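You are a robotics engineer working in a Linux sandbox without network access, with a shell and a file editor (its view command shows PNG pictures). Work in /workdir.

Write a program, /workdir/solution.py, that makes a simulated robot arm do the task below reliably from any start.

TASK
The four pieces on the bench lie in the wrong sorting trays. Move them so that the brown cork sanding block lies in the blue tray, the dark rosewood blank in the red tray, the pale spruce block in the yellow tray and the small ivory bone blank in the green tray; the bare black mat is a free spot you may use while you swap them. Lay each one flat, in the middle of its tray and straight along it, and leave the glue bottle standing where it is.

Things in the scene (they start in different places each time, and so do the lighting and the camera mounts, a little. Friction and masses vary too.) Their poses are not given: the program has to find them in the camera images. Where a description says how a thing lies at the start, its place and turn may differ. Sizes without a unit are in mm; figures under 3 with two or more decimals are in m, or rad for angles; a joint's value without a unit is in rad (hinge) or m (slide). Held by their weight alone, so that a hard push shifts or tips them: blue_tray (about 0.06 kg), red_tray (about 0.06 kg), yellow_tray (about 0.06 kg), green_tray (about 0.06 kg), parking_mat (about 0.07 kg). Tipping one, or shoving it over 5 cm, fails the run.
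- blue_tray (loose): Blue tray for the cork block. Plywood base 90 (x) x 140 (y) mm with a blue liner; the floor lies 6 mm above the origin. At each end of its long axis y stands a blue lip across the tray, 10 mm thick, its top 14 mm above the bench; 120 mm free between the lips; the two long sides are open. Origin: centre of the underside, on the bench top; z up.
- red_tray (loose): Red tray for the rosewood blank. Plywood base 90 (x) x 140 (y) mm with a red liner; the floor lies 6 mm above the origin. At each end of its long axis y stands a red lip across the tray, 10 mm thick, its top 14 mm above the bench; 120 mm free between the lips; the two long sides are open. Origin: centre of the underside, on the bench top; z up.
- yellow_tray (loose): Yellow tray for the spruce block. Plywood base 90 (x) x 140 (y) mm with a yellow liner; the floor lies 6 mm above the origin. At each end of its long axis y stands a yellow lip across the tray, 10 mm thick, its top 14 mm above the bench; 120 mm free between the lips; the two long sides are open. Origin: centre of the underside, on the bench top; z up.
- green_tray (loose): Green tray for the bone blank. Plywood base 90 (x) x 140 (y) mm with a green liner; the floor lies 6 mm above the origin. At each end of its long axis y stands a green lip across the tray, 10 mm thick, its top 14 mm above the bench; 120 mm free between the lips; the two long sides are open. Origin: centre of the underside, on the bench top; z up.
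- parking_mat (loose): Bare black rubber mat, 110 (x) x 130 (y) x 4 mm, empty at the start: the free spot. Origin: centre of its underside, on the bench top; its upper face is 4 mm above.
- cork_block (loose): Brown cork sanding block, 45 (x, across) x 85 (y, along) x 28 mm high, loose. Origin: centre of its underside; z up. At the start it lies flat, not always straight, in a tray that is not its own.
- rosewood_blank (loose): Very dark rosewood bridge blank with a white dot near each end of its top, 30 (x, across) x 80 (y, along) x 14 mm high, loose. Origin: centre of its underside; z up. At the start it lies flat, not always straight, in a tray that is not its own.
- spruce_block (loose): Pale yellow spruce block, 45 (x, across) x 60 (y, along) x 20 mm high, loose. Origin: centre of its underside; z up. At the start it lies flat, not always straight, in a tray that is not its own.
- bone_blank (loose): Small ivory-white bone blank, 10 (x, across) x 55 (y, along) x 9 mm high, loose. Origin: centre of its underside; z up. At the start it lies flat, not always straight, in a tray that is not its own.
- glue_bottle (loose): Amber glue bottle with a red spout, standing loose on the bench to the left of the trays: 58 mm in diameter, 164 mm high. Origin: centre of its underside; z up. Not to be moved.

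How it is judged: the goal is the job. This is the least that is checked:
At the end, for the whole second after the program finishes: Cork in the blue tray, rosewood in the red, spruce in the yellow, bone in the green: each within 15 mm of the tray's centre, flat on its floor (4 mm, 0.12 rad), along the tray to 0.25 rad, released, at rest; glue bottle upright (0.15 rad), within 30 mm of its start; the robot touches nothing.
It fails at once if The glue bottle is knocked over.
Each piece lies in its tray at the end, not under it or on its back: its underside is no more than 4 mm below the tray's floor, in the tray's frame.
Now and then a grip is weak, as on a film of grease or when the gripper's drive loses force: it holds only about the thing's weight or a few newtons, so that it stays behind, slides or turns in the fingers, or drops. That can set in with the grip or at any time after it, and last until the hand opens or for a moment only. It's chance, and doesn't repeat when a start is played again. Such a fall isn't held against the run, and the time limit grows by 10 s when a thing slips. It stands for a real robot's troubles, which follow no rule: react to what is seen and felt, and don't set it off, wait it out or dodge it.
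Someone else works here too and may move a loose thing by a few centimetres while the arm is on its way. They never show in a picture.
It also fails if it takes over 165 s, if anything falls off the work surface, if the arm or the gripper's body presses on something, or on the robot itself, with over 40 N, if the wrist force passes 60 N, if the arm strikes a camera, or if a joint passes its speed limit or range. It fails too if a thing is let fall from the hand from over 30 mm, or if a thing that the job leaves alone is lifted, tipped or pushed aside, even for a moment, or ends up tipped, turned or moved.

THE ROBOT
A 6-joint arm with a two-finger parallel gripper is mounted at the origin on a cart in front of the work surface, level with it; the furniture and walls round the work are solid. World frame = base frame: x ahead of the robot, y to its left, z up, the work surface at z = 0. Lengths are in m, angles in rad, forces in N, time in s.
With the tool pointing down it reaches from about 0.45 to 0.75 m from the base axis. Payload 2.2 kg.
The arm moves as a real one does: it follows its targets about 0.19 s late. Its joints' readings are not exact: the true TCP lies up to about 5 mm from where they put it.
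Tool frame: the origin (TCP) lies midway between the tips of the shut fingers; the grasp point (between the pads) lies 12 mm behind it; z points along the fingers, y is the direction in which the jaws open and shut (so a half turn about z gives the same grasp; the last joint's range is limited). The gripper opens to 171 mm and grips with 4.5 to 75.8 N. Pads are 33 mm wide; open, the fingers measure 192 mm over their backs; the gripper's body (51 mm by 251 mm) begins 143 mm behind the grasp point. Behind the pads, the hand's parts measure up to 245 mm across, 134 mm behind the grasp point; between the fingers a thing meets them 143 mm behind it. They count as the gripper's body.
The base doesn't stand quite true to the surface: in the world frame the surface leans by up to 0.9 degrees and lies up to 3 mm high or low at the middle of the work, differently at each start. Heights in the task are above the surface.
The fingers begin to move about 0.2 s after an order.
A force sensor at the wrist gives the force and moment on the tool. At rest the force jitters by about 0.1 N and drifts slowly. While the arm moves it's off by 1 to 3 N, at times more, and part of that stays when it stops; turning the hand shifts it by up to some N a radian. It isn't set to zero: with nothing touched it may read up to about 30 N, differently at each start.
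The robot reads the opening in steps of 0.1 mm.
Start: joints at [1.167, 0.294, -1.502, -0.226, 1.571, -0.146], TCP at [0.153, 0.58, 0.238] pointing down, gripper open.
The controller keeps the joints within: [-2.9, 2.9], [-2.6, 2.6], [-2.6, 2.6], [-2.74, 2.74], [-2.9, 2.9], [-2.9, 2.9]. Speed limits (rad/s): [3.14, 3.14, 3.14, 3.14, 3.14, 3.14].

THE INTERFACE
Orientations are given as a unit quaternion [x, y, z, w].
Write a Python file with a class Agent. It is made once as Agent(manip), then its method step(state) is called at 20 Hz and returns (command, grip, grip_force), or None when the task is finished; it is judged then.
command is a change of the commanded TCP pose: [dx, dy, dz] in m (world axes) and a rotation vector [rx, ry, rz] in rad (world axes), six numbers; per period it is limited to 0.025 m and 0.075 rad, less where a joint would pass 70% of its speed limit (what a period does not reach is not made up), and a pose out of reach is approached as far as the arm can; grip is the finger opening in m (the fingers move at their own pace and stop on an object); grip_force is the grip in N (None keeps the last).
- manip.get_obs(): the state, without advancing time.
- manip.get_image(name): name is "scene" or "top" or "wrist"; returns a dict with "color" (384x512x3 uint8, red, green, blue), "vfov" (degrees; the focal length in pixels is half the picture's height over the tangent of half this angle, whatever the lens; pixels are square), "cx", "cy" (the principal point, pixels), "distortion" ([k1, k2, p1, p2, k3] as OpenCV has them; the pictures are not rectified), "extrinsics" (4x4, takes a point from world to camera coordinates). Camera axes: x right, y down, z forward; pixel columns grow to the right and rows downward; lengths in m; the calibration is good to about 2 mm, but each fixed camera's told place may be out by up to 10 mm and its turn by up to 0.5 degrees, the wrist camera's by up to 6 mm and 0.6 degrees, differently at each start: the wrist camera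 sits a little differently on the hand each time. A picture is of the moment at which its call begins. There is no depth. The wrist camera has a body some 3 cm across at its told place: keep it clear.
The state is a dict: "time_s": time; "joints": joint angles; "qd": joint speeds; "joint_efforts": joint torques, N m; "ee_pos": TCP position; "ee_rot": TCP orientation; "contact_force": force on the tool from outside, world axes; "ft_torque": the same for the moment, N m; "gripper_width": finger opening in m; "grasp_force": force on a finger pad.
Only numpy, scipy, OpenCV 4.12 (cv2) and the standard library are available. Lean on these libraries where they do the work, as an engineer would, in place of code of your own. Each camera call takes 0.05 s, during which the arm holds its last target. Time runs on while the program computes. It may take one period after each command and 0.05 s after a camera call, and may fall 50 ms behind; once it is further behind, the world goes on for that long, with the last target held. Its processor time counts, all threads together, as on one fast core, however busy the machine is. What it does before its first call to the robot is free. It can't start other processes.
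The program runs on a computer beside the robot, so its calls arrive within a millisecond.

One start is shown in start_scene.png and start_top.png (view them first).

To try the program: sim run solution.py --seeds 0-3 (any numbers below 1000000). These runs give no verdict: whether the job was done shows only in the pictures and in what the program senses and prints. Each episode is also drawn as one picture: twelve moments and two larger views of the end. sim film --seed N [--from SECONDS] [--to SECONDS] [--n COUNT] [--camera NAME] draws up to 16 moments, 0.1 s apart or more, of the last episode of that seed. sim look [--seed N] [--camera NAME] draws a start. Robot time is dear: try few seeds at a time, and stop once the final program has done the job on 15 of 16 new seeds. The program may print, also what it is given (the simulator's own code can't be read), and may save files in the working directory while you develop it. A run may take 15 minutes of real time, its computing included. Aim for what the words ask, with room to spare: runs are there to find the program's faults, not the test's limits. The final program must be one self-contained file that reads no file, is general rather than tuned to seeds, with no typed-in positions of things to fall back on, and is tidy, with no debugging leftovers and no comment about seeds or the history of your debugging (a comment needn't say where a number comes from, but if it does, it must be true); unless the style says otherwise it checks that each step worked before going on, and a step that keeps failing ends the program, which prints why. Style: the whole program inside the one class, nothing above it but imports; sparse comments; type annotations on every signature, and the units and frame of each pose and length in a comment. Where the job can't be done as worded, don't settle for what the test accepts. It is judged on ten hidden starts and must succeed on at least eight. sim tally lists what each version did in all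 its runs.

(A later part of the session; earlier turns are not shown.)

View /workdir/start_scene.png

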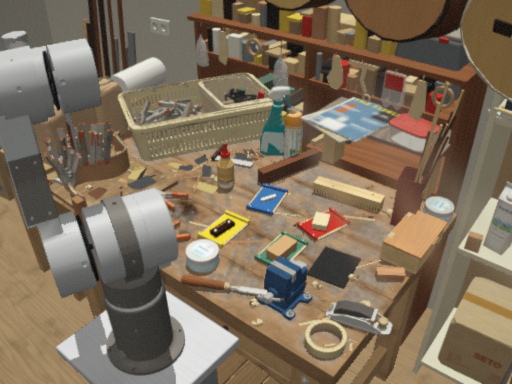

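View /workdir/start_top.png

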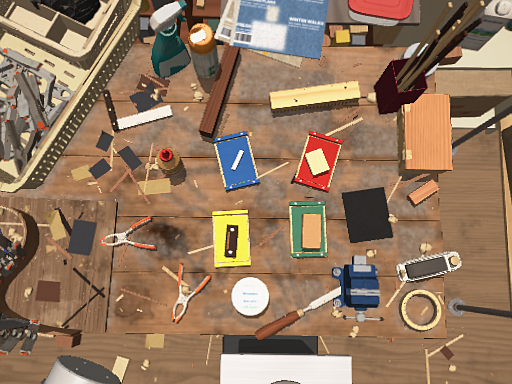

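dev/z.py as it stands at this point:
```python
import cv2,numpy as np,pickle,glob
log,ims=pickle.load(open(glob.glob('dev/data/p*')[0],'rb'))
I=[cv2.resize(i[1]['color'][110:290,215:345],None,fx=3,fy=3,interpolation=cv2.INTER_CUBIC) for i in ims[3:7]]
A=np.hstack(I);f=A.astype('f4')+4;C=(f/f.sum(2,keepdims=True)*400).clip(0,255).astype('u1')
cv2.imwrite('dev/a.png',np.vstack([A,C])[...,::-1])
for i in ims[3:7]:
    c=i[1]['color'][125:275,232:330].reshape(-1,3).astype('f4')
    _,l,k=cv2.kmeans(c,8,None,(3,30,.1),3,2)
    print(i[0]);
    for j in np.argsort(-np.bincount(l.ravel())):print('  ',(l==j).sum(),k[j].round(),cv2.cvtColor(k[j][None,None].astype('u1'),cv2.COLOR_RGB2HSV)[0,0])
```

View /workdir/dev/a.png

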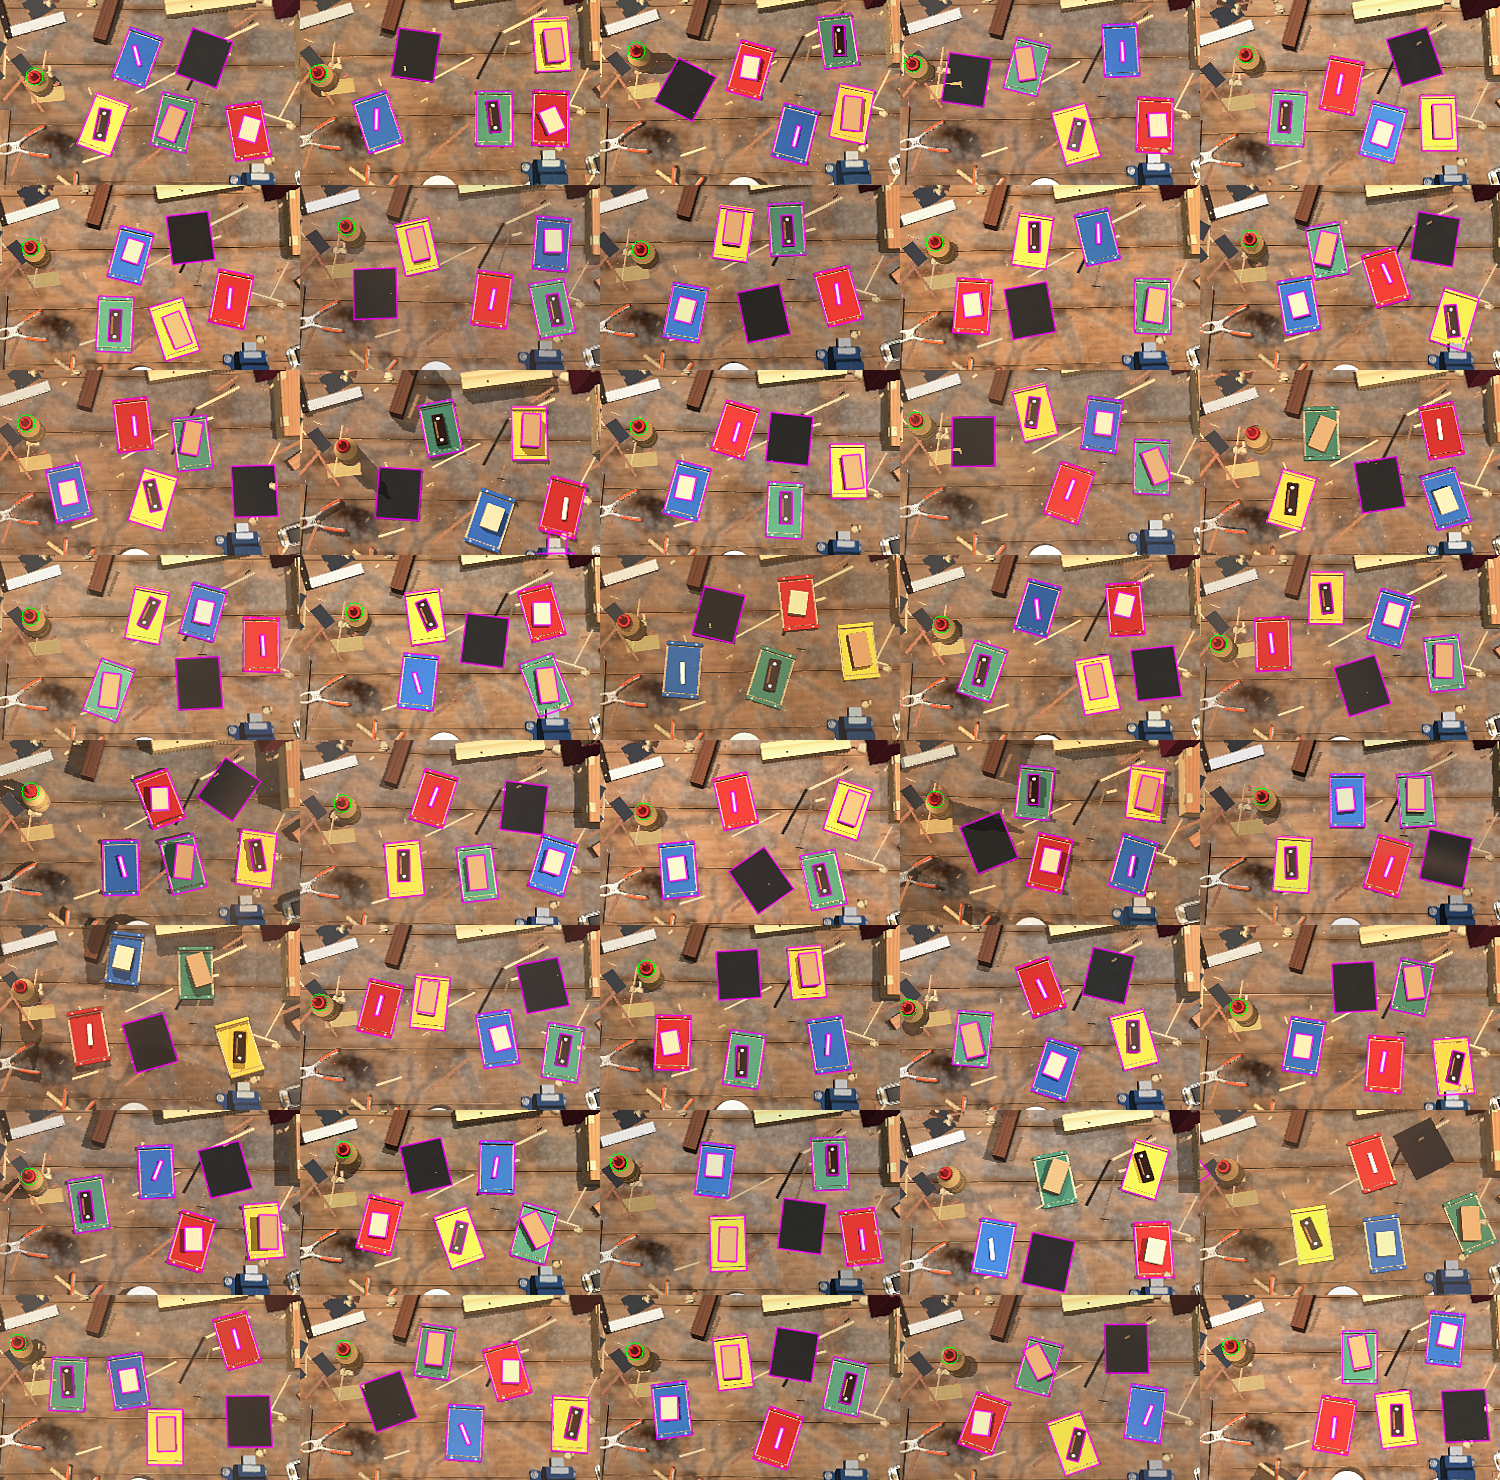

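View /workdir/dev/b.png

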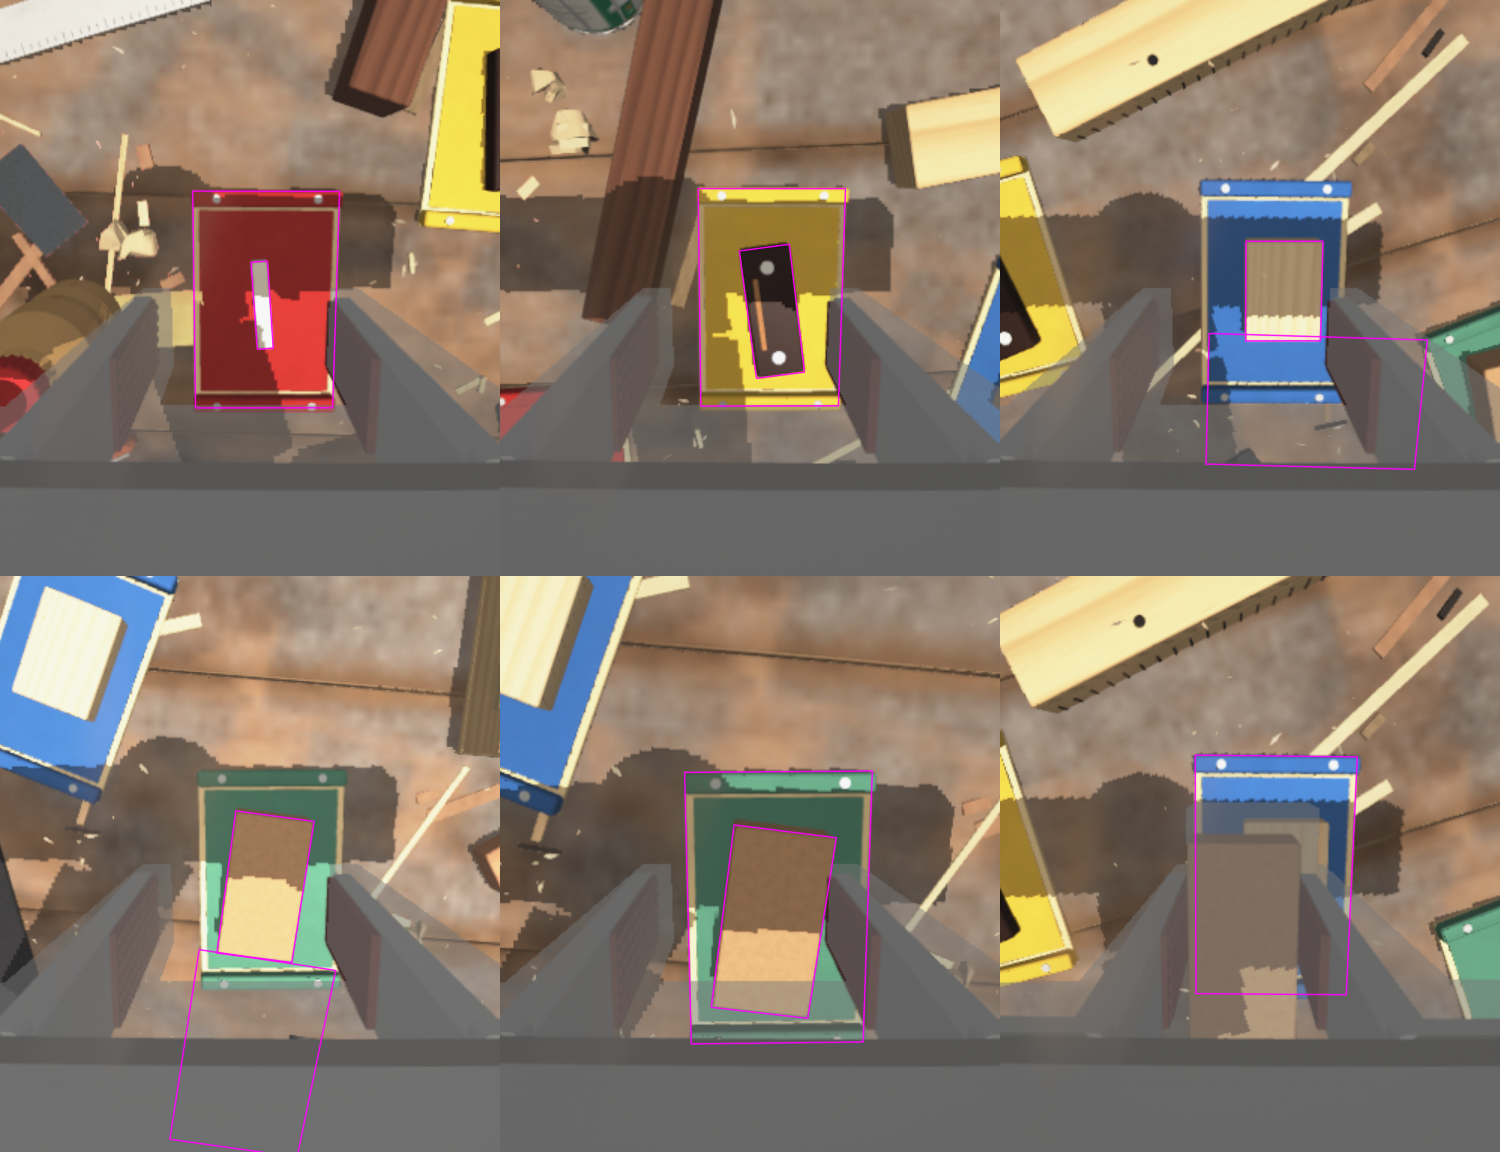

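```bash
cd /workdir; (for s in $(seq 40 99); do p=$(sim look --seed $s --camera top | awk '{print $2}'); mv $p dev/top/$s.png; done); cat > dev/z.py <<'E'
import cv2,numpy as np
rows=[]
for i in (11,14,33,34):
    b=cv2.imread(f'dev/top/{i}.png');A=np.hstack([b[130:230,110:200],b[220:320,270:400]])
    f=A.astype('f4')+8;f/=f.sum(2,keepdims=True);r=((f[...,2]-2*f[...,1]+f[...,0])*600).clip(0,255).astype('u1')
    rows.append(cv2.resize(np.hstack([A,cv2.cvtColor(r[:,:90],8)]),None,fx=3.5,fy=3.5,interpolation=0))
    h=cv2.cvtColor(b,cv2.COLOR_BGR2HSV);m=(h[...,0]>98)&(h[...,0]<120)&(h[...,1]>60)
    v=np.zeros_like(m);v[262:320,330:390]=1;t=np.zeros_like(m);t[110:260,150:400]=1
    print(i,np.percentile(h[m&v],[20,50,80],axis=0).T,np.percentile(h[m&t],[20,50,80],axis=0).T)
cv2.imwrite('dev/a.png',np.vstack(rows))
E
python3 dev/z.py
```

View /workdir/dev/a.png

```text
11 [[106. 107. 107.]
 [122. 132. 140.]
 [ 67. 107. 114.]] [[108.  108.  108. ]
 [160.  163.  175. ]
 [167.2 188.  191. ]]
14 [[106. 107. 107.]
 [113. 128. 136.]
 [ 51. 106. 115.]] [[107. 107. 107.]
 [156. 159. 170.]
 [192. 195. 200.]]
33 [[107. 108. 108.]
 [130. 146. 153.]
 [ 55. 106. 112.]] [[107. 107. 107.]
 [168. 169. 175.]
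 [226. 229. 232.]]
34 [[111. 112. 113.]
 [ 86.  94.  99.]
 [102. 108. 111.]] [[108. 109. 109.]
 [122. 126. 134.]
 [178. 183. 187.]]
```

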